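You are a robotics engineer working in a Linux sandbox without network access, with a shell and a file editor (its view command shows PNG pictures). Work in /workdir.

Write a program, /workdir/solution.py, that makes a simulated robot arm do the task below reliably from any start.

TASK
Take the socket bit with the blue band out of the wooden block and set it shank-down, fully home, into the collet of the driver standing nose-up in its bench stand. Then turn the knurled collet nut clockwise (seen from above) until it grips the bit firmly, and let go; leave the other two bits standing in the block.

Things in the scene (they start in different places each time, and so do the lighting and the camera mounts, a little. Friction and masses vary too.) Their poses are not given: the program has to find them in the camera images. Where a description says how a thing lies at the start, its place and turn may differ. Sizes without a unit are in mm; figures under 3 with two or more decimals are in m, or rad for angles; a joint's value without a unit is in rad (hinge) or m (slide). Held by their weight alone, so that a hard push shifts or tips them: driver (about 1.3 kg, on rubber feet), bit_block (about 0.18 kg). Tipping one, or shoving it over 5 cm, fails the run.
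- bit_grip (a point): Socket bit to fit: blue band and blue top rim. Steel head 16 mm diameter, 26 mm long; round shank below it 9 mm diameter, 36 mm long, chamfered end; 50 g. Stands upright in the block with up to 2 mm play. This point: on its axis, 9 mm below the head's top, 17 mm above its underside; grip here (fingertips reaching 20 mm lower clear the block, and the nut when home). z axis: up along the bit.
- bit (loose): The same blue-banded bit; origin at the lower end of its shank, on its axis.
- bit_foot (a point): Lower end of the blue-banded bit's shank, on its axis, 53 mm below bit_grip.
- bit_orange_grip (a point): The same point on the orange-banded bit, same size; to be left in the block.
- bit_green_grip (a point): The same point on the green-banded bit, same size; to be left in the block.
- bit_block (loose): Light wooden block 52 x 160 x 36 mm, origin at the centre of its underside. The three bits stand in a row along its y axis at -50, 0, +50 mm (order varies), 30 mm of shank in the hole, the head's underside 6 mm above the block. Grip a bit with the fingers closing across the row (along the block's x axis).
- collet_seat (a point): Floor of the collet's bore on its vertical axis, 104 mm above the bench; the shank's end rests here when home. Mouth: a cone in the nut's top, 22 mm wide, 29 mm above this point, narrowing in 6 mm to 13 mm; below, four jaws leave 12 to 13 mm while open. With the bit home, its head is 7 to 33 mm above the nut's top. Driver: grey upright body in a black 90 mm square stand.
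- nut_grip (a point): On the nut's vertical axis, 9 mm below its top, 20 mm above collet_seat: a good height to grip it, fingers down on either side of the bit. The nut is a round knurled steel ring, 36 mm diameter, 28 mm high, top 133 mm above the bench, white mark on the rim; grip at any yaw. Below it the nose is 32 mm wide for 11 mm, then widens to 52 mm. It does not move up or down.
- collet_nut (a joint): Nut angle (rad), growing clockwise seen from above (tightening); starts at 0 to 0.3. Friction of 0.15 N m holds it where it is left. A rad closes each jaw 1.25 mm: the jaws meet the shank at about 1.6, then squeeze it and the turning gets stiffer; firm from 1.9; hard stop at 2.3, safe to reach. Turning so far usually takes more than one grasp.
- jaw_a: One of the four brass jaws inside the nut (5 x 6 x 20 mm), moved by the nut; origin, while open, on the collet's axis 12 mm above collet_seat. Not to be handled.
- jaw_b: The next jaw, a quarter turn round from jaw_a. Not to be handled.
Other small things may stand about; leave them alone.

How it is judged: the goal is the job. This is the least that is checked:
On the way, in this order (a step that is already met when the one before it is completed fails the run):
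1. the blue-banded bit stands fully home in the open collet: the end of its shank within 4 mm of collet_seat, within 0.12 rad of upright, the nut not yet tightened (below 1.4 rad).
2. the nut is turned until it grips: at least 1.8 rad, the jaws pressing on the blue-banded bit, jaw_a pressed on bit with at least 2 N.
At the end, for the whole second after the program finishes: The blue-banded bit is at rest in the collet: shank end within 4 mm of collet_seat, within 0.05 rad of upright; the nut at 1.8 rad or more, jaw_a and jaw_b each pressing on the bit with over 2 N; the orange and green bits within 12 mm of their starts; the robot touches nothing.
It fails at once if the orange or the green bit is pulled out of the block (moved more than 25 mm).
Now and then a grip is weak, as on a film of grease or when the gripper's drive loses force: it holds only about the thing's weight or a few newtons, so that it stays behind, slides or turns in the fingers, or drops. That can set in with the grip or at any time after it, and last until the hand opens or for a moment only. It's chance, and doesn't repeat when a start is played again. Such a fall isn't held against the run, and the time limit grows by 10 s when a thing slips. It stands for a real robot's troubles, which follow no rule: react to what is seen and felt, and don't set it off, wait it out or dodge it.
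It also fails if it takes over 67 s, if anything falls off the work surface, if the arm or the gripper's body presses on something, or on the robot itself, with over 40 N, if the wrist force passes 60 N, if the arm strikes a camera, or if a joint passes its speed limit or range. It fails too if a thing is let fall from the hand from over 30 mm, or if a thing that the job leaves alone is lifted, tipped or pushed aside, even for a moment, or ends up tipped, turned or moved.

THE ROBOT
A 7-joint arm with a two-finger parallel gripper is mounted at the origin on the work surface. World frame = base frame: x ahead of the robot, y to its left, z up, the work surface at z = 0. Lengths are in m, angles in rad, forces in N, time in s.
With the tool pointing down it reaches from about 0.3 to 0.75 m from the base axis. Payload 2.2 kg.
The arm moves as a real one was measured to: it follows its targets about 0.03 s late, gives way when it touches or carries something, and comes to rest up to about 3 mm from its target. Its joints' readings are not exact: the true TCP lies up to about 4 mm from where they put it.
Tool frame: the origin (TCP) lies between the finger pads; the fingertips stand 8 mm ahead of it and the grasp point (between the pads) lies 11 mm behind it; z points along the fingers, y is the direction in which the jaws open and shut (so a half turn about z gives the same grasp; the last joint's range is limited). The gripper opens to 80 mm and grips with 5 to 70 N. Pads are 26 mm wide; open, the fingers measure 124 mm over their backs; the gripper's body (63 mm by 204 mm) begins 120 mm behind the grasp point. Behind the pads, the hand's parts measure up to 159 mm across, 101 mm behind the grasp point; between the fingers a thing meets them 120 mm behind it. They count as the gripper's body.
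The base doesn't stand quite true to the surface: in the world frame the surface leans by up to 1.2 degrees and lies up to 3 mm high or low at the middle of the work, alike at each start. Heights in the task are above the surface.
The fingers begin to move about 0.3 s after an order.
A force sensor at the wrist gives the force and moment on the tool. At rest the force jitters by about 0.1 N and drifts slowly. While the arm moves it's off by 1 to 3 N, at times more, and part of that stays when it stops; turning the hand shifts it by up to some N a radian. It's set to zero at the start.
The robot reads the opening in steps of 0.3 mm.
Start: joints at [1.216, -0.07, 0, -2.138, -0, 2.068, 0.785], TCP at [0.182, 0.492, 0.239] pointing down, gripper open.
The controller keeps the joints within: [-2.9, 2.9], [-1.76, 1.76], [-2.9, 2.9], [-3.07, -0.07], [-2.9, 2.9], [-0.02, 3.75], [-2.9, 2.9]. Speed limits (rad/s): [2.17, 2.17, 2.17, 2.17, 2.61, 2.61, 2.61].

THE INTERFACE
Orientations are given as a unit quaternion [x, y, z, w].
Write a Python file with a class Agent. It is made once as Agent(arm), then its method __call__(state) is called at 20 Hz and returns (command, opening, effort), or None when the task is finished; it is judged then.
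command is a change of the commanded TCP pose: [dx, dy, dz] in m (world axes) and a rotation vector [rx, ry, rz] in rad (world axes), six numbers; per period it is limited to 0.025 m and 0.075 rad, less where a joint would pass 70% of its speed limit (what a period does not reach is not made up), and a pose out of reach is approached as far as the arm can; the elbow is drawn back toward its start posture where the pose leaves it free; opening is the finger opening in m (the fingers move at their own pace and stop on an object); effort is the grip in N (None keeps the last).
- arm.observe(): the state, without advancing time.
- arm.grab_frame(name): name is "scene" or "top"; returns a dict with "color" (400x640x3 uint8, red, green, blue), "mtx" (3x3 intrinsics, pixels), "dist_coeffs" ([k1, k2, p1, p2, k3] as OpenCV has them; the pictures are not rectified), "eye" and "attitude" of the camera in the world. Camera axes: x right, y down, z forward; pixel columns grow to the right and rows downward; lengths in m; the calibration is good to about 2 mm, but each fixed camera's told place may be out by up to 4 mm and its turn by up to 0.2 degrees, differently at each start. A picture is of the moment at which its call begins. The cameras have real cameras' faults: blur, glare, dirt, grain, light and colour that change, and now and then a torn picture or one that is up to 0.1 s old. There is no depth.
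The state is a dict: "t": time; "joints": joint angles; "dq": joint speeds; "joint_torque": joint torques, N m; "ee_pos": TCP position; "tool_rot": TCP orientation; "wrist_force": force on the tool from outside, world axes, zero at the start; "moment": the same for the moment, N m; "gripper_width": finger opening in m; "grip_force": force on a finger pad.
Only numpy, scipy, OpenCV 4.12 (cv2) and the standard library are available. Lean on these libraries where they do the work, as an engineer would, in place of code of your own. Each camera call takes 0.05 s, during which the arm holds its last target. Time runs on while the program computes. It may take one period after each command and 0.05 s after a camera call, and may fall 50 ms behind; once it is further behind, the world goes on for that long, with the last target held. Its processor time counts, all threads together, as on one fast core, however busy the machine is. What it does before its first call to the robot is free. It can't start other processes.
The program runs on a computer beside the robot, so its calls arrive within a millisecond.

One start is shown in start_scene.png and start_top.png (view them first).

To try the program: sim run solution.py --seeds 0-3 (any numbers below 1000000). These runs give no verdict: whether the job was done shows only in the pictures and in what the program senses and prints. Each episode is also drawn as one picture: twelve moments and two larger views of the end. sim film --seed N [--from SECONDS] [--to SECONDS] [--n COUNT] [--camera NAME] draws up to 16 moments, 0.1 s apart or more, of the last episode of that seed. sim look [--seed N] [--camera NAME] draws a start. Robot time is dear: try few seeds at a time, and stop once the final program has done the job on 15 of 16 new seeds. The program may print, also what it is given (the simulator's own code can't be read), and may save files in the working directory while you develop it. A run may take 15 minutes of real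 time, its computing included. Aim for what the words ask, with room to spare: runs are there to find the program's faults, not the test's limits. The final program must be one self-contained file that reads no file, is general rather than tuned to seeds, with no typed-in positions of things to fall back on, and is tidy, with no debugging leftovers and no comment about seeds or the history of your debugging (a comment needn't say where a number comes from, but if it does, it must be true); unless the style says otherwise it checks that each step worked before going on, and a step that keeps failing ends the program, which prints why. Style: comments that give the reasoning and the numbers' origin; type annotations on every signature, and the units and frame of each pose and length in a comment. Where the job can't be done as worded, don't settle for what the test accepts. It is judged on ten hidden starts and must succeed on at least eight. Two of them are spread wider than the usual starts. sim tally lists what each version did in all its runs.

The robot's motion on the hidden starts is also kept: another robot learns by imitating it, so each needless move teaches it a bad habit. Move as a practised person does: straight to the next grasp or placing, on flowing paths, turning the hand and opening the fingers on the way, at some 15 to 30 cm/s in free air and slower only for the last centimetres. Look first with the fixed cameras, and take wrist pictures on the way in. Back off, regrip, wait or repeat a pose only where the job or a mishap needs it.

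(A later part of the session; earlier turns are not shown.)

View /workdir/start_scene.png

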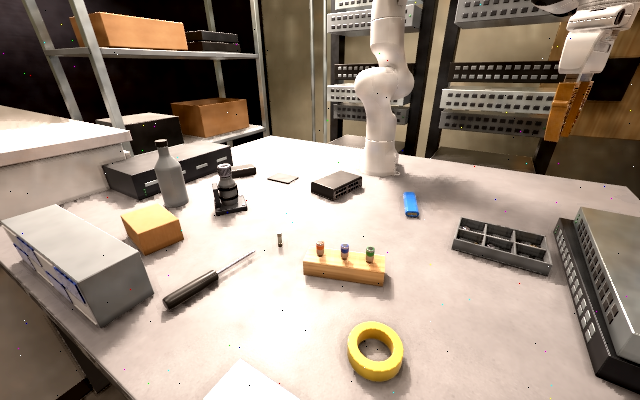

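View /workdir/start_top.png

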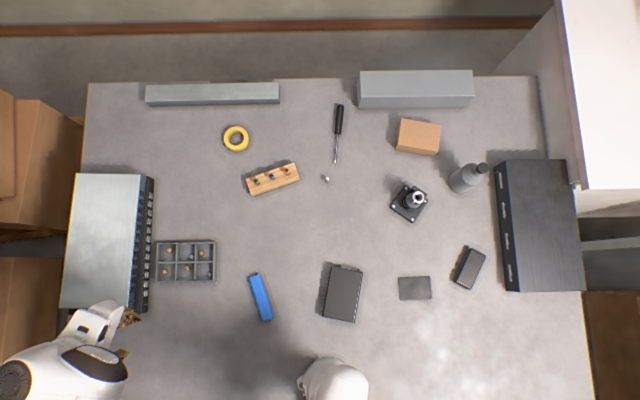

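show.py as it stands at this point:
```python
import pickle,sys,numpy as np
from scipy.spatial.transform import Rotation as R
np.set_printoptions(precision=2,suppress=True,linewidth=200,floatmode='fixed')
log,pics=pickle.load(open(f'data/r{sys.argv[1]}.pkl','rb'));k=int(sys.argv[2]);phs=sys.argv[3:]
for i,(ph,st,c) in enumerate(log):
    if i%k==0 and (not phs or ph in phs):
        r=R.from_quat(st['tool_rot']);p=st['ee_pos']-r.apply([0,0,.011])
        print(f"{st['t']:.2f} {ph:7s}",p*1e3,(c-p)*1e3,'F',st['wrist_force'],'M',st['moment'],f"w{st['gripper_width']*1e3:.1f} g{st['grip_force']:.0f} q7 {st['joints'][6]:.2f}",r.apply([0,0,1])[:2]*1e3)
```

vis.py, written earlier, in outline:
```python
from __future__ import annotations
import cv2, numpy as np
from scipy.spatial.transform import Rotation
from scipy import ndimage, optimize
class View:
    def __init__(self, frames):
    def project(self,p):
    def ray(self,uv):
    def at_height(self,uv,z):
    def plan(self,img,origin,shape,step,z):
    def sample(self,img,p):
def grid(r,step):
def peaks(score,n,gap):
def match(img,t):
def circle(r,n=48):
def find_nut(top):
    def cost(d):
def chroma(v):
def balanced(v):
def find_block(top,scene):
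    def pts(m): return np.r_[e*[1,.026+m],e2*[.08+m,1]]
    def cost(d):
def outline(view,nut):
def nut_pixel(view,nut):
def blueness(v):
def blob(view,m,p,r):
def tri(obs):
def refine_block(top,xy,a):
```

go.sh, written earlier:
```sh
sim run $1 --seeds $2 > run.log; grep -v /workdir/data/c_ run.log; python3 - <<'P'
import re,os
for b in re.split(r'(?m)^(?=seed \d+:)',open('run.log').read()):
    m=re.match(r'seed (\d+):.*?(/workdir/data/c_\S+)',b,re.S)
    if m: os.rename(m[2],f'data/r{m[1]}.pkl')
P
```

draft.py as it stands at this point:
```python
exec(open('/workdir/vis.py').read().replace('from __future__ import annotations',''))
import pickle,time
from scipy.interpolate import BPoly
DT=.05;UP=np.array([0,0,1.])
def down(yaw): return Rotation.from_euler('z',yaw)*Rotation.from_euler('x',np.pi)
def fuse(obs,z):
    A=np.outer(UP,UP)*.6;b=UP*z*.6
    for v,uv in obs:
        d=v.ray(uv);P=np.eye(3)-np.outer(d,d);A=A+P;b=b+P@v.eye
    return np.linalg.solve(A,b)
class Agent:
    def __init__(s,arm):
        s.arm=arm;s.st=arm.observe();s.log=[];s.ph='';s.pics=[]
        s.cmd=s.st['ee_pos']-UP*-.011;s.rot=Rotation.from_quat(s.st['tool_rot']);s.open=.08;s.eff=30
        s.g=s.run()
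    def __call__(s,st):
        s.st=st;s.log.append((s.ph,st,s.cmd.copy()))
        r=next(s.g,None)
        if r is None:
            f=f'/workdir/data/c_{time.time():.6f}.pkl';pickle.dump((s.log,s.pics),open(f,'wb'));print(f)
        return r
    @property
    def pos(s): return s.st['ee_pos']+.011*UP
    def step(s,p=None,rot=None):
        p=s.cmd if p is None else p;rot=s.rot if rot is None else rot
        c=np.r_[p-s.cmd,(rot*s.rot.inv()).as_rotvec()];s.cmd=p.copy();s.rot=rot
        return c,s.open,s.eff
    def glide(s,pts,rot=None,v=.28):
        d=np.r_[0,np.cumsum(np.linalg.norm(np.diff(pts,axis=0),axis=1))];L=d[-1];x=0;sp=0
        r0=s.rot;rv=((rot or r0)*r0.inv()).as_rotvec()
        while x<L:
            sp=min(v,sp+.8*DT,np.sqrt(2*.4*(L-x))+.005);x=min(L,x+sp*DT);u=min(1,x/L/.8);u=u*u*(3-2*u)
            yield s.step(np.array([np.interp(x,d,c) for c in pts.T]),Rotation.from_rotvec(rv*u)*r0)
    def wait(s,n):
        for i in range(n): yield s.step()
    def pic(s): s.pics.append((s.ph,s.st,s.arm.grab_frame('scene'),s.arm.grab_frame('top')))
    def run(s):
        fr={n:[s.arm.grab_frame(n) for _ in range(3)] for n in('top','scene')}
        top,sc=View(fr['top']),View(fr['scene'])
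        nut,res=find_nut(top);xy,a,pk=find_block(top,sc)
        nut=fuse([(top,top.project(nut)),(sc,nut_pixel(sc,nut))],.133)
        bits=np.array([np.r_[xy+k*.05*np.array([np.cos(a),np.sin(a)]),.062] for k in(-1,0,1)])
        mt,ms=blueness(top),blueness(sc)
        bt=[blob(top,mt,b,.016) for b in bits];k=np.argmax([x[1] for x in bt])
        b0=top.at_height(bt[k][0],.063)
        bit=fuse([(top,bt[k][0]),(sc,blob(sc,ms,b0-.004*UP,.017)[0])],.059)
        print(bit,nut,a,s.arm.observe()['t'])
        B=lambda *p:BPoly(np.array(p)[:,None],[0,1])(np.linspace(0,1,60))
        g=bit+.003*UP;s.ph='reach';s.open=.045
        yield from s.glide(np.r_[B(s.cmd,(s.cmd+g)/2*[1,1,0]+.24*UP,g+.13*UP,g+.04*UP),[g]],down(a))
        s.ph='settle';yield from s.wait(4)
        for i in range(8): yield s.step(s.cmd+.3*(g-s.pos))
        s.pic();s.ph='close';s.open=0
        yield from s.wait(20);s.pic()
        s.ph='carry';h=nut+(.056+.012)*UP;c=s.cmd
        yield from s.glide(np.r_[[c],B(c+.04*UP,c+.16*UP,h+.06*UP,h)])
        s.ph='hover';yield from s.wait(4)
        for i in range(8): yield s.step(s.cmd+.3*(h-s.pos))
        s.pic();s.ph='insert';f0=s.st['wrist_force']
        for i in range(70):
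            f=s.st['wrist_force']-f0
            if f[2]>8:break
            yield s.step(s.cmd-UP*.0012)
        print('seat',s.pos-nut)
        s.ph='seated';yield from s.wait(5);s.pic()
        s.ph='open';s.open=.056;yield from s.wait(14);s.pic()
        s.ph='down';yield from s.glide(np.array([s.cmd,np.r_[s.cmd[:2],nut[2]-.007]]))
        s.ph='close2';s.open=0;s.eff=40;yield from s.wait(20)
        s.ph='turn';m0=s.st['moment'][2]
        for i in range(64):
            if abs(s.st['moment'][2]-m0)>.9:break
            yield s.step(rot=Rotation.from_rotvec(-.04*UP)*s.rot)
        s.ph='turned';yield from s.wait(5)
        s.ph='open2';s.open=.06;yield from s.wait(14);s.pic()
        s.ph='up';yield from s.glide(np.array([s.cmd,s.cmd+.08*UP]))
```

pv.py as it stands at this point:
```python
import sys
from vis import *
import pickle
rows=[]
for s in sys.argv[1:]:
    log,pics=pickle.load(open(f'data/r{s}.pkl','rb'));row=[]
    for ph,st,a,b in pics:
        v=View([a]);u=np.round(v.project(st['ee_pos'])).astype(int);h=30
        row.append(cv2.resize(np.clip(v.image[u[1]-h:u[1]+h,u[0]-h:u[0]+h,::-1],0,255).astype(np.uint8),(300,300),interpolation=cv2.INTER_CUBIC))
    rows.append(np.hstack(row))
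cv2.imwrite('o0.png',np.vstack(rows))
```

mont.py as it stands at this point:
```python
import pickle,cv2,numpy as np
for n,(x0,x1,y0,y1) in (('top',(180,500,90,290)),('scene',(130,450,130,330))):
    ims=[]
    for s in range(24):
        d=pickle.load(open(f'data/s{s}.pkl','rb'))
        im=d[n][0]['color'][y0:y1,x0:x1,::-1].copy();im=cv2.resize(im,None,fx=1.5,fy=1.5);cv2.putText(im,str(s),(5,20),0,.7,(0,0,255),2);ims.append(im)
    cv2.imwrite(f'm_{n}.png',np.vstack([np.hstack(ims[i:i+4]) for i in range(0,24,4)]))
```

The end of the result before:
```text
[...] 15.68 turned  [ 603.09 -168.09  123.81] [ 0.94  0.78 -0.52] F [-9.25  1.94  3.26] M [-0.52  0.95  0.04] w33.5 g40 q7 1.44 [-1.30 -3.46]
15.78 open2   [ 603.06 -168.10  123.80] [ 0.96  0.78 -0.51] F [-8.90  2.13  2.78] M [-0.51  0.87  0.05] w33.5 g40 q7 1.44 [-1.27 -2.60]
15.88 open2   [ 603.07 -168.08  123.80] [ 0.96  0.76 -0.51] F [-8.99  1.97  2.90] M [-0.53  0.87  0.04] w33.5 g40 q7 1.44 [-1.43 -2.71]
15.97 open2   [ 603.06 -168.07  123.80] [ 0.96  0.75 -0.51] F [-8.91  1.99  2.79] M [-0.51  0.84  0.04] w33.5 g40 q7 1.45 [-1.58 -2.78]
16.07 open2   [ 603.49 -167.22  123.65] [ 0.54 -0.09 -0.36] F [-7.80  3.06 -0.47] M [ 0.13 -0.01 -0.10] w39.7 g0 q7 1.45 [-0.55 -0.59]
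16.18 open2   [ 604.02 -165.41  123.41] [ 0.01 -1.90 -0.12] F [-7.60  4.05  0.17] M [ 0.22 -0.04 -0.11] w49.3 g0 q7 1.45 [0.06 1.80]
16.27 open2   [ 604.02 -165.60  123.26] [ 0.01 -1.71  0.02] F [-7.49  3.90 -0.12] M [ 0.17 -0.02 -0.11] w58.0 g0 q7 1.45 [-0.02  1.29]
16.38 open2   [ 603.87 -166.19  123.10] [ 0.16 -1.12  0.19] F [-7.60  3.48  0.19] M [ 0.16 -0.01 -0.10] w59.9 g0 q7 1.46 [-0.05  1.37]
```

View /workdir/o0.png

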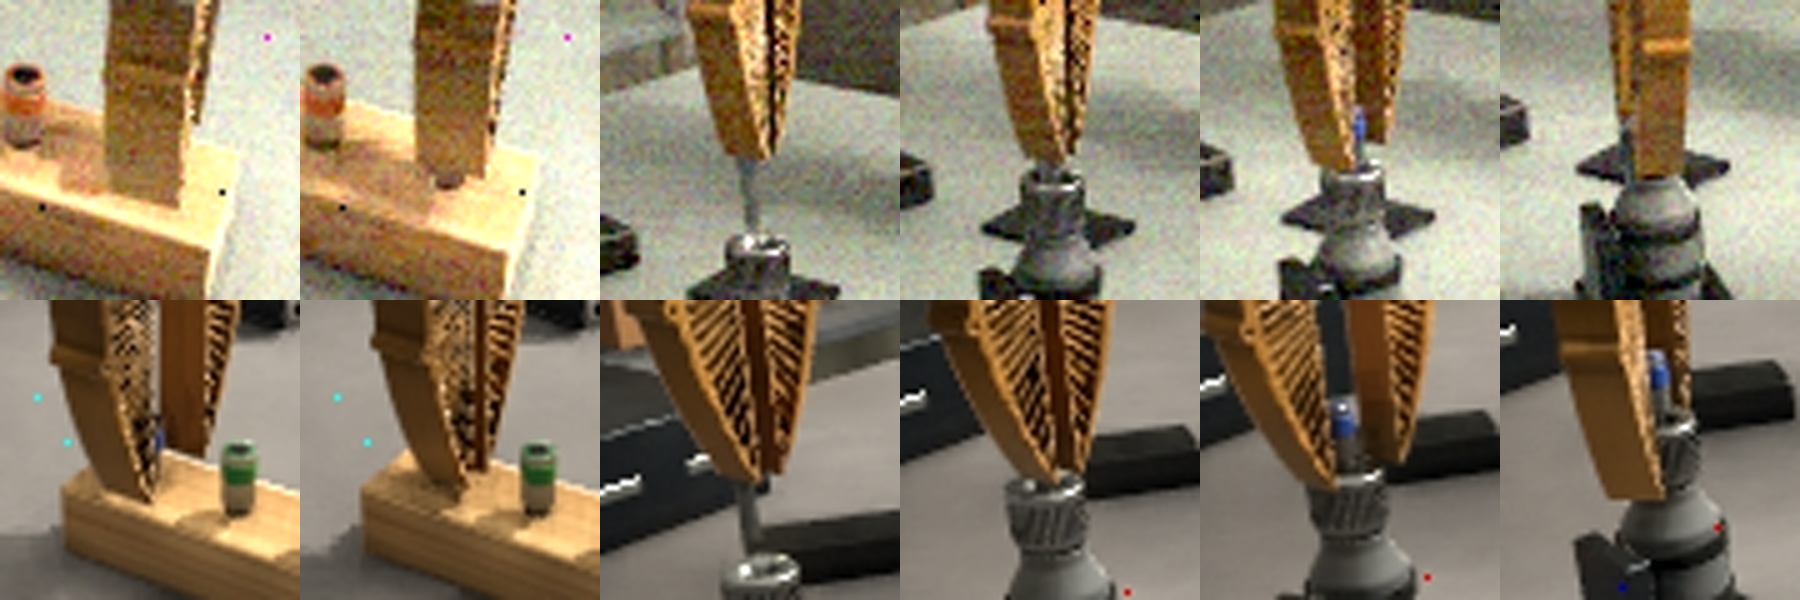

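```bash
cd /workdir; python3 - <<'E'
s=open('draft.py').read()
a=s.index("        s.ph='seated'");
s=s[:a]+'''        s.ph='seated';s.open=.052;yield s.step(np.r_[s.cmd[:2],s.pos[2]]);yield from s.wait(12)
        s.ph='down';yield from s.glide(np.array([s.cmd,np.r_[s.cmd[:2],s.pos[2]-.034]]),v=.08)
        s.open=0;s.eff=60;yield from s.wait(5);m0=s.st['moment'].copy();f0=s.st['wrist_force'][2]
        def give():
            m=s.st['moment']-m0
            return np.clip(np.array([-m[1],m[0],0])/.3*.00025,-.001,.001)
        s.ph='close2'
        for i in range(8): yield s.step(s.cmd+give())
        s.ph='turn'
        for i in range(75):
            if abs(s.st['moment'][2]-m0[2])>.9:break
            dz=np.clip((s.st['wrist_force'][2]-f0-15)*.0002,-.0015,.0015)
            yield s.step(s.cmd+give()+dz*UP,Rotation.from_rotvec(-.04*UP*(i>4))*s.rot)
        s.ph='turned'
        for i in range(8): yield s.step(s.cmd+give()+UP*(s.st['wrist_force'][2]-f0)*.0002)
        s.ph='open2';s.open=.06;yield from s.wait(14)
        s.ph='up';yield from s.glide(np.array([s.cmd,s.cmd+.08*UP]));s.pic()
'''
s=s.replace("if f[2]>8:break","if f[2]>3:break")
open('draft.py','w').write(s)
E
bash go.sh draft.py 1-2; for s in 1 2; do python3 show.py $s 2 close2 turn turned open2; done
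cat > ba.py <<'E'
import sys
from vis import *
import pickle
rows=[]
for s in sys.argv[1:]:
    log,pics=pickle.load(open(f'data/r{s}.pkl','rb'));row=[]
    d=pickle.load(open(f'data/s{s}.pkl','rb'));n=find_nut(View(d['top']))[0]
    for a in (d['scene'][0],pics[-1][2]):
        v=View([a]);u=np.round(v.project(n-[0,0,.05])).astype(int);h=45
        row.append(cv2.resize(np.clip(v.image[u[1]-h:u[1]+h,u[0]-h:u[0]+h,::-1],0,255).astype(np.uint8),(450,450),interpolation=cv2.INTER_CUBIC))
    rows.append(np.hstack(row))
cv2.imwrite('o0.png',np.hstack(rows))
E
python3 ba.py 1 2
```

View /workdir/o0.png

```text
seed 1: ran (18.16 s, 0.41 s of it while the program computed)
  peaks (forces smoothed over 0.04 s; joint_speed as a share of its limit): {'wrist_N': 16.36, 'joint_speed': 0.35}
  printed:
    [0.57116342 0.03455351 0.05629737] [ 0.60554891 -0.16680174  0.13028617] 1.5742398778599354 0.7083
    seat [-0.00125583  0.00032196  0.02606409]
seed 2: ran (17.93 s, 0.38 s of it while the program computed)
  peaks (forces smoothed over 0.04 s; joint_speed as a share of its limit): {'wrist_N': 16.12, 'joint_speed': 0.35}
  printed:
    [0.55850585 0.13928934 0.05884892] [ 0.59809093 -0.11881911  0.1313006 ] 0.6951460162843712 0.6833
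    seat [-0.00104737  0.00037733  0.02756175]
seed 1 drawn, picture: /workdir/pics/film_28_1.png
seed 2 drawn, picture: /workdir/pics/film_28_2.png
2 run
10.91 close2  [ 604.81 -166.64  122.21] [-0.78 -0.67  0.18] F [1.50 1.36 0.23] M [ 0.00 -0.03 -0.03] w52.1 g0 q7 -1.08 [1.81 1.97]
11.01 close2  [ 604.80 -166.65  122.20] [-0.84 -0.68  0.20] F [1.43 1.29 0.12] M [ 0.00 -0.04 -0.01] w45.9 g0 q7 -1.07 [1.76 1.96]
11.11 close2  [ 604.47 -166.71  122.10] [-0.56 -0.64  0.29] F [-3.01  1.59  2.57] M [ 0.00  1.40 -0.05] w36.4 g3 q7 -1.07 [0.83 2.02]
11.21 close2  [ 603.53 -166.72  121.98] [-0.41 -0.53  0.41] F [ 0.87  1.35 -0.47] M [0.06 0.18 0.00] w33.3 g60 q7 -1.07 [-1.25  2.18]
11.31 turn    [ 603.46 -166.68  121.88] [-0.70 -0.57 -0.99] F [0.81 1.31 2.03] M [ 0.01  0.21 -0.01] w33.3 g60 q7 -1.07 [-1.16  2.46]
11.41 turn    [ 603.38 -166.68  121.69] [-1.22 -0.55 -3.79] F [0.25 1.64 7.11] M [ 0.07  0.49 -0.02] w33.3 g60 q7 -1.07 [-0.48  2.36]
11.51 turn    [ 603.22 -166.66  121.51] [-2.02 -0.46 -6.21] F [ 0.47  1.62 11.26] M [ 0.09  0.50 -0.02] w33.3 g60 q7 -1.07 [1.42 1.89]
11.61 turn    [ 603.39 -166.71  121.40] [-2.89 -0.11 -7.47] F [ 0.93  2.30 13.10] M [0.28 0.17 0.14] w33.3 g60 q7 -1.01 [4.78 1.42]
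11.71 turn    [ 603.77 -166.70  121.36] [-3.56  0.26 -8.12] F [ 2.18  0.85 13.69] M [ 0.07 -0.05  0.18] w33.3 g60 q7 -0.93 [6.76 0.40]
11.81 turn    [ 604.16 -166.76  121.34] [-3.86  0.37 -8.69] F [ 2.90  0.66 13.69] M [-0.07 -0.27  0.20] w33.3 g60 q7 -0.85 [ 8.50 -0.38]
11.91 turn    [ 604.56 -166.88  121.33] [-3.77  0.34 -9.26] F [ 3.27  0.38 14.68] M [-0.08 -0.45  0.21] w33.3 g60 q7 -0.78 [10.18 -0.85]
12.01 turn    [ 604.97 -167.03  121.32] [-3.50  0.34 -9.43] F [ 4.10 -0.93 14.53] M [-0.11 -0.50  0.19] w33.3 g60 q7 -0.70 [11.53 -0.98]
12.11 turn    [ 605.54 -167.27  121.32] [-3.44  0.39 -9.59] F [ 2.05 -0.10 15.24] M [-0.02 -0.09  0.21] w33.3 g60 q7 -0.62 [12.17 -1.23]
12.21 turn    [ 605.90 -167.48  121.33] [-3.61  0.51 -9.62] F [ 2.62 -0.58 15.71] M [-0.10 -0.41  0.22] w33.3 g60 q7 -0.55 [12.60 -1.40]
12.31 turn    [ 606.39 -167.77  121.35] [-3.65  0.64 -9.46] F [ 1.93 -0.97 15.55] M [-0.10 -0.24  0.21] w33.3 g60 q7 -0.47 [13.15 -1.64]
12.41 turn    [ 606.78 -168.07  121.37] [-3.69  0.74 -9.41] F [ 1.28 -1.48 15.79] M [-0.12 -0.32  0.20] w33.3 g60 q7 -0.39 [13.61 -1.88]
12.51 turn    [ 607.16 -168.42  121.40] [-3.69  0.86 -9.25] F [ 0.74 -1.25 15.98] M [-0.16 -0.32  0.20] w33.3 g60 q7 -0.31 [13.85 -2.09]
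12.61 turn    [ 607.53 -168.79  121.41] [-3.64  0.93 -9.13] F [ 0.71 -1.44 15.04] M [-0.20 -0.31  0.20] w33.3 g60 q7 -0.24 [13.88 -2.27]
12.71 turn    [ 607.88 -169.20  121.42] [-3.57  1.00 -9.12] F [ 0.07 -2.23 15.55] M [-0.23 -0.31  0.19] w33.3 g60 q7 -0.16 [13.82 -2.40]
12.81 turn    [ 608.20 -169.64  121.44] [-3.49  1.04 -8.98] F [-0.22 -1.72 14.37] M [-0.24 -0.30  0.19] w33.3 g60 q7 -0.08 [13.73 -2.51]
12.91 turn    [ 608.47 -170.10  121.44] [-3.41  1.09 -9.23] F [-0.21 -1.86 14.92] M [-0.23 -0.26  0.19] w33.3 g60 q7 -0.00 [13.59 -2.64]
13.01 turn    [ 608.72 -170.58  121.45] [-3.38  1.13 -9.17] F [-1.36 -2.62 15.45] M [-0.28 -0.24  0.19] w33.3 g60 q7 0.07 [13.62 -2.76]
13.11 turn    [ 608.91 -171.08  121.45] [-3.28  1.13 -9.18] F [-1.91 -1.11 15.37] M [-0.32 -0.22  0.18] w33.3 g60 q7 0.15 [13.55 -2.94]
13.21 turn    [ 609.07 -171.59  121.46] [-3.18  1.12 -9.18] F [-2.15 -1.46 15.71] M [-0.29 -0.17  0.18] w33.3 g60 q7 0.23 [13.32 -3.05]
13.31 turn    [ 609.19 -172.11  121.47] [-3.11  1.12 -9.20] F [-2.38 -0.91 15.00] M [-0.33 -0.13  0.17] w33.3 g60 q7 0.31 [13.10 -3.16]
13.41 turn    [ 609.25 -172.65  121.47] [-3.08  1.07 -9.19] F [-3.32 -1.56 14.75] M [-0.34 -0.14  0.15] w33.3 g60 q7 0.38 [12.95 -3.29]
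13.51 turn    [ 609.28 -173.18  121.48] [-3.02  1.04 -9.21] F [-3.75 -0.86 15.31] M [-0.35 -0.11  0.16] w33.3 g60 q7 0.46 [12.80 -3.41]
13.61 turn    [ 609.26 -173.71  121.48] [-2.93  0.99 -9.17] F [-4.00 -1.10 15.00] M [-0.35 -0.05  0.18] w33.3 g60 q7 0.54 [12.54 -3.55]
13.71 turn    [ 609.20 -174.25  121.49] [-2.92  0.93 -9.17] F [-4.59 -0.25 14.79] M [-0.36 -0.03  0.18] w33.3 g60 q7 0.62 [12.27 -3.62]
13.81 turn    [ 609.08 -174.78  121.49] [-2.90  0.87 -9.16] F [-4.15 -0.46 14.76] M [-0.35 -0.03  0.17] w33.3 g60 q7 0.69 [12.10 -3.71]
13.91 turn    [ 608.93 -175.29  121.48] [-2.86  0.80 -9.31] F [-4.79  0.25 14.64] M [-0.34 -0.01  0.19] w33.3 g60 q7 0.77 [11.86 -3.80]
14.01 turn    [ 608.74 -175.79  121.46] [-2.85  0.72 -9.26] F [-4.97  0.42 15.39] M [-0.33  0.08  0.19] w33.3 g60 q7 0.85 [11.65 -3.77]
14.11 turn    [ 608.50 -176.27  121.48] [-2.84  0.64 -9.20] F [-5.22  1.02 15.48] M [-0.33  0.09  0.20] w33.3 g60 q7 0.93 [11.35 -3.85]
14.21 turn    [ 608.24 -176.73  121.48] [-2.87  0.55 -8.97] F [-5.34  1.51 15.35] M [-0.32  0.08  0.22] w33.3 g60 q7 1.01 [10.94 -3.83]
14.31 turn    [ 607.88 -177.01  121.42] [-2.84  0.40 -8.69] F [-6.29  1.96 15.16] M [-0.18  0.21  0.54] w33.3 g60 q7 1.08 [10.09 -3.58]
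14.41 turn    [ 607.37 -177.31  121.44] [-2.85  0.41 -8.74] F [-6.80  2.97 14.74] M [-0.15  0.32  0.48] w33.3 g60 q7 1.16 [ 8.89 -3.14]
14.51 turn    [ 606.93 -177.61  121.41] [-3.12  0.46 -8.87] F [-7.28  3.66 15.38] M [-0.10  0.50  0.50] w33.3 g60 q7 1.24 [ 7.93 -3.18]
14.61 turn    [ 606.52 -177.92  121.39] [-3.69  0.59 -8.59] F [-6.50  3.77 16.04] M [-0.10  0.41  0.48] w33.3 g60 q7 1.32 [ 7.44 -3.28]
14.71 turn    [ 605.81 -178.17  121.40] [-3.67  0.63 -8.38] F [-5.75  3.54 14.94] M [-0.26  0.12  0.44] w33.3 g60 q7 1.39 [ 6.92 -3.28]
14.81 turn    [ 605.36 -178.82  121.38] [-3.54  0.83 -8.58] F [-6.43  3.78 15.51] M [-0.17  0.41  0.44] w33.3 g60 q7 1.47 [ 6.61 -3.58]
14.91 turn    [ 604.74 -179.22  121.39] [-3.68  0.93 -8.37] F [-5.61  3.62 15.05] M [-0.32  0.14  0.39] w33.3 g60 q7 1.55 [ 6.30 -3.42]
15.01 turn    [ 604.16 -179.86  121.37] [-3.50  1.02 -8.55] F [-5.89  3.29 15.56] M [-0.29  0.28  0.41] w33.3 g60 q7 1.63 [ 5.92 -3.59]
15.11 turned  [ 603.83 -180.05  121.76] [-3.54  0.48 -3.90] F [-4.76  3.49  6.80] M [-0.37 -0.16  0.15] w33.3 g60 q7 1.65 [ 5.98 -4.16]
15.21 turned  [ 603.53 -179.97  122.03] [-3.12 -0.19 -1.87] F [-5.07  4.03  3.51] M [-0.24 -0.20  0.09] w33.3 g60 q7 1.65 [ 5.88 -3.89]
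15.31 turned  [ 603.27 -180.05  122.15] [-2.57 -0.49 -0.88] F [-4.90  4.73  1.90] M [-0.11 -0.29 -0.01] w33.3 g60 q7 1.65 [ 5.54 -2.63]
15.41 turned  [ 603.21 -180.09  122.20] [-2.13 -0.62 -0.29] F [-4.85  4.61  1.30] M [-0.11 -0.31 -0.02] w33.3 g60 q7 1.65 [ 5.49 -2.14]
15.51 open2   [ 603.22 -180.05  122.19] [-2.14 -0.66 -0.29] F [-4.86  4.65  1.35] M [-0.14 -0.30 -0.01] w33.3 g60 q7 1.66 [ 5.21 -2.42]
15.61 open2   [ 603.22 -180.05  122.18] [-2.14 -0.66 -0.28] F [-4.74  4.59  1.20] M [-0.13 -0.32 -0.01] w33.3 g60 q7 1.66 [ 5.07 -2.35]
15.71 open2   [ 603.19 -180.03  122.19] [-2.11 -0.67 -0.29] F [-4.95  4.60  1.14] M [-0.13 -0.33  0.00] w33.3 g60 q7 1.66 [ 4.98 -2.15]
15.81 open2   [ 603.24 -179.72  122.12] [-2.16 -0.99 -0.22] F [-6.87  5.10 -0.07] M [ 0.19 -0.13 -0.14] w39.5 g0 q7 1.67 [ 5.12 -0.52]
15.91 open2   [ 601.83 -179.78  121.19] [-0.75 -0.93  0.72] F [-7.79  4.99 -0.46] M [ 0.18 -0.00 -0.12] w49.0 g0 q7 1.67 [1.27 0.56]
16.01 open2   [ 601.82 -179.74  121.24] [-0.75 -0.97  0.67] F [-7.59  4.69 -0.10] M [ 0.18 -0.02 -0.14] w57.8 g0 q7 1.67 [1.23 0.64]
16.11 open2   [ 601.95 -179.53  121.50] [-0.87 -1.18  0.41] F [-7.71  4.62  0.04] M [ 0.18 -0.02 -0.11] w59.9 g0 q7 1.67 [1.53 0.60]
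10.68 close2  [ 597.46 -118.68  124.59] [-0.41 -0.82  0.29] F [-0.67 -0.84 -0.04] M [ 0.05  0.02 -0.01] w52.1 g0 q7 -0.12 [1.77 2.05]
10.78 close2  [ 597.45 -118.68  124.57] [-0.45 -0.81  0.31] F [-0.54 -0.82  0.08] M [ 0.04  0.01 -0.01] w45.9 g0 q7 -0.12 [1.74 2.04]
10.88 close2  [ 597.43 -118.65  124.55] [-0.48 -0.84  0.33] F [-2.34  0.43  0.66] M [ 0.63  0.50 -0.04] w36.4 g2 q7 -0.12 [1.67 2.12]
10.98 close2  [ 597.08 -118.27  124.51] [-0.58 -0.97  0.37] F [ 0.13 -1.15 -1.02] M [ 0.03 -0.10 -0.01] w33.3 g60 q7 -0.12 [0.45 1.98]
11.08 turn    [ 597.05 -118.27  124.46] [-0.40 -0.88 -1.08] F [ 0.03 -1.25  0.73] M [ 0.05 -0.09  0.00] w33.3 g60 q7 -0.12 [0.51 2.44]
11.18 turn    [ 597.02 -118.26  124.25] [-0.50 -0.83 -3.87] F [-1.30 -0.87  6.53] M [ 0.13  0.37 -0.00] w33.3 g60 q7 -0.12 [0.83 2.54]
11.28 turn    [ 596.97 -118.24  124.06] [-1.31 -0.68 -6.17] F [-2.33 -0.53 12.03] M [ 0.16  0.69 -0.01] w33.3 g60 q7 -0.12 [1.14 2.38]
11.38 turn    [ 597.07 -118.57  123.98] [-2.37 -0.10 -7.24] F [-1.41 -1.54 13.14] M [0.09 0.37 0.14] w33.3 g60 q7 -0.06 [3.75 1.83]
11.48 turn    [ 597.26 -119.02  123.95] [-3.00  0.53 -7.74] F [-0.41 -1.03 13.91] M [0.05 0.07 0.16] w33.3 g60 q7 0.02 [6.64 0.63]
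11.58 turn    [ 597.47 -119.49  123.96] [-3.27  0.90 -8.15] F [ 0.69 -1.94 12.68] M [-0.18 -0.17  0.18] w33.3 g60 q7 0.10 [ 7.96 -0.70]
11.68 turn    [ 597.67 -120.02  123.95] [-3.17  1.02 -8.86] F [ 0.49 -2.38 13.14] M [-0.26 -0.32  0.17] w33.3 g60 q7 0.18 [ 9.32 -1.35]
11.78 turn    [ 597.84 -120.59  123.93] [-2.85  1.08 -9.23] F [ 0.68 -2.33 14.96] M [-0.31 -0.32  0.17] w33.3 g60 q7 0.25 [10.32 -1.52]
11.88 turn    [ 598.01 -121.17  123.93] [-2.52  1.06 -9.18] F [ 0.26 -2.74 14.83] M [-0.35 -0.25  0.16] w33.3 g60 q7 0.33 [10.94 -1.91]
11.98 turn    [ 598.19 -121.79  123.96] [-2.55  1.06 -8.95] F [-0.84 -1.84 15.47] M [-0.34 -0.04  0.17] w33.3 g60 q7 0.41 [11.22 -2.21]
12.08 turn    [ 598.27 -122.41  123.97] [-2.48  1.03 -8.93] F [-0.76 -1.65 14.87] M [-0.31  0.04  0.17] w33.3 g60 q7 0.49 [11.41 -2.42]
12.18 turn    [ 598.26 -123.02  123.97] [-2.55  1.02 -9.01] F [-0.22 -1.83 15.04] M [-0.37 -0.05  0.17] w33.3 g60 q7 0.56 [11.51 -2.63]
12.28 turn    [ 598.24 -123.65  123.99] [-2.57  0.97 -8.88] F [-1.12 -2.22 15.29] M [-0.37  0.04  0.16] w33.3 g60 q7 0.64 [11.61 -2.83]
12.38 turn    [ 598.16 -124.27  124.01] [-2.56  0.89 -8.77] F [-1.36 -1.54 15.00] M [-0.38  0.02  0.17] w33.3 g60 q7 0.72 [11.62 -2.99]
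12.48 turn    [ 598.03 -124.88  124.02] [-2.50  0.80 -8.75] F [-1.14 -2.24 14.71] M [-0.37  0.07  0.16] w33.3 g60 q7 0.79 [11.36 -3.08]
12.58 turn    [ 597.86 -125.48  124.00] [-2.45  0.73 -8.88] F [-1.59 -1.78 14.68] M [-0.34  0.14  0.16] w33.3 g60 q7 0.87 [10.98 -3.09]
12.68 turn    [ 597.63 -126.06  124.01] [-2.49  0.65 -8.80] F [-1.75 -1.30 15.44] M [-0.37  0.14  0.15] w33.3 g60 q7 0.95 [10.64 -3.13]
12.78 turn    [ 597.37 -126.62  124.02] [-2.50  0.53 -8.67] F [-1.25 -0.41 14.95] M [-0.35  0.19  0.15] w33.3 g60 q7 1.03 [10.19 -3.10]
12.88 turn    [ 597.06 -127.15  124.02] [-2.56  0.43 -8.59] F [-1.81 -0.20 14.64] M [-0.30  0.22  0.15] w33.3 g60 q7 1.10 [ 9.63 -2.94]
12.98 turn    [ 596.74 -127.65  124.00] [-2.62  0.37 -8.72] F [-1.98 -1.19 14.70] M [-0.25  0.33  0.16] w33.3 g60 q7 1.18 [ 8.96 -2.81]
13.08 turn    [ 596.35 -128.11  123.98] [-2.80  0.34 -8.80] F [-2.24 -0.28 14.64] M [-0.18  0.38  0.17] w33.3 g60 q7 1.26 [ 8.20 -2.65]
13.18 turn    [ 595.94 -128.55  123.94] [-3.19  0.42 -8.49] F [-2.67 -0.56 15.68] M [-0.17  0.56  0.15] w33.3 g60 q7 1.34 [ 7.39 -2.53]
13.28 turn    [ 595.41 -128.92  123.96] [-3.61  0.46 -8.10] F [-1.64  0.46 15.05] M [-0.22  0.29  0.16] w33.3 g60 q7 1.42 [ 6.74 -2.57]
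13.38 turn    [ 594.92 -129.27  123.93] [-3.51  0.37 -8.12] F [-1.86 -0.54 14.67] M [-0.19  0.31  0.17] w33.3 g60 q7 1.49 [ 6.42 -2.47]
13.48 turn    [ 594.39 -129.58  123.92] [-3.52  0.32 -8.06] F [-1.90  0.05 15.02] M [-0.12  0.29  0.19] w33.3 g60 q7 1.57 [ 6.12 -2.19]
13.58 turn    [ 593.84 -129.85  123.92] [-3.45  0.30 -8.03] F [-2.09 -0.35 14.06] M [-0.10  0.29  0.20] w33.3 g60 q7 1.65 [ 5.77 -2.03]
13.68 turn    [ 593.29 -130.06  123.90] [-3.47  0.27 -8.07] F [-1.56 -0.00 14.83] M [-0.10  0.33  0.23] w33.3 g60 q7 1.73 [ 5.40 -1.85]
13.78 turn    [ 592.69 -130.23  123.89] [-3.36  0.22 -8.18] F [-1.82 -0.04 14.87] M [-0.05  0.32  0.23] w33.3 g60 q7 1.81 [ 5.01 -1.56]
13.88 turn    [ 592.11 -130.36  123.89] [-3.39  0.22 -8.08] F [-2.00  0.55 14.86] M [-0.02  0.30  0.25] w33.3 g60 q7 1.88 [ 4.64 -1.31]
13.98 turn    [ 591.51 -130.44  123.89] [-3.30  0.18 -8.10] F [-1.76  0.69 14.88] M [0.01 0.33 0.24] w33.3 g60 q7 1.96 [ 4.26 -1.10]
14.08 turn    [ 591.01 -130.62  123.79] [-3.33  0.19 -7.93] F [-1.78  0.09 14.35] M [-0.07  0.31  0.53] w33.3 g60 q7 2.04 [ 4.22 -1.34]
14.18 turn    [ 590.33 -131.16  123.79] [-3.19  0.55 -7.95] F [-1.99  0.02 14.82] M [-0.09  0.31  0.50] w33.3 g60 q7 2.12 [ 4.03 -1.42]
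14.28 turn    [ 589.67 -131.61  123.78] [-3.10  0.76 -8.03] F [-2.43  0.11 14.55] M [-0.12  0.37  0.52] w33.3 g60 q7 2.20 [ 3.67 -1.40]
14.38 turn    [ 589.02 -131.96  123.77] [-3.10  0.83 -8.11] F [-2.08 -0.23 14.50] M [-0.11  0.40  0.53] w33.3 g60 q7 2.27 [ 3.46 -1.37]
14.48 turn    [ 588.33 -132.25  123.76] [-3.11  0.86 -8.16] F [-2.68 -0.29 15.30] M [-0.09  0.40  0.52] w33.3 g60 q7 2.35 [ 3.43 -1.17]
14.58 turn    [ 587.61 -132.48  123.76] [-3.08  0.87 -8.20] F [-2.83  0.81 15.08] M [-0.05  0.42  0.52] w33.3 g60 q7 2.43 [ 3.35 -0.93]
14.68 turn    [ 586.88 -132.66  123.76] [-3.07  0.88 -8.04] F [-2.36  0.22 14.96] M [-0.04  0.39  0.53] w33.3 g60 q7 2.51 [ 3.26 -0.73]
14.78 turn    [ 586.14 -132.77  123.76] [-3.03  0.86 -7.96] F [-2.94  0.52 14.84] M [-0.02  0.41  0.53] w33.3 g60 q7 2.59 [ 3.15 -0.51]
14.88 turned  [ 585.62 -132.67  124.10] [-2.91  0.40 -3.46] F [-0.60 -0.23  5.91] M [-0.21 -0.28  0.15] w33.3 g60 q7 2.61 [ 3.30 -0.64]
14.98 turned  [ 585.60 -132.61  124.27] [-2.55 -0.04 -1.55] F [-1.23  0.11  3.60] M [-0.13 -0.08  0.07] w33.3 g60 q7 2.61 [ 3.46 -0.78]
15.08 turned  [ 585.43 -132.65  124.45] [-2.28 -0.26 -0.43] F [-1.44  0.55  1.53] M [-0.11 -0.09  0.02] w33.3 g60 q7 2.61 [ 2.98 -0.71]
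15.18 turned  [ 585.14 -133.01  124.56] [-1.83 -0.14  0.05] F [-1.44  0.67  0.64] M [-0.05 -0.11  0.00] w33.3 g60 q7 2.61 [ 2.40 -0.53]
15.28 open2   [ 585.12 -133.01  124.56] [-1.82 -0.14  0.05] F [-1.44  0.58  0.77] M [-0.08 -0.17  0.02] w33.3 g60 q7 2.62 [ 2.39 -0.20]
15.38 open2   [ 585.13 -132.88  124.57] [-1.83 -0.27  0.04] F [-1.22  0.68  0.62] M [-0.09 -0.20  0.02] w33.3 g60 q7 2.62 [ 2.25 -0.39]
15.48 open2   [ 585.11 -132.91  124.57] [-1.81 -0.24  0.03] F [-1.19  0.50  0.82] M [-0.11 -0.19  0.01] w33.3 g60 q7 2.62 [ 2.18 -0.41]
15.58 open2   [ 585.32 -132.86  124.49] [-2.02 -0.29  0.11] F [-2.97  1.61  0.23] M [ 0.08 -0.18  0.02] w39.5 g0 q7 2.62 [ 3.07 -0.22]
15.68 open2   [ 584.77 -132.04  124.00] [-1.47 -1.11  0.60] F [-2.91  1.92  0.01] M [ 0.13 -0.13  0.00] w49.0 g0 q7 2.62 [1.58 0.72]
15.78 open2   [ 584.83 -131.94  124.16] [-1.53 -1.21  0.45] F [-2.95  1.87  0.13] M [ 0.13 -0.17  0.01] w57.8 g0 q7 2.62 [1.73 0.55]
15.88 open2   [ 584.81 -132.21  124.31] [-1.51 -0.95  0.30] F [-2.90  1.82  0.03] M [ 0.10 -0.15  0.00] w59.9 g0 q7 2.63 [1.94 0.58]
```

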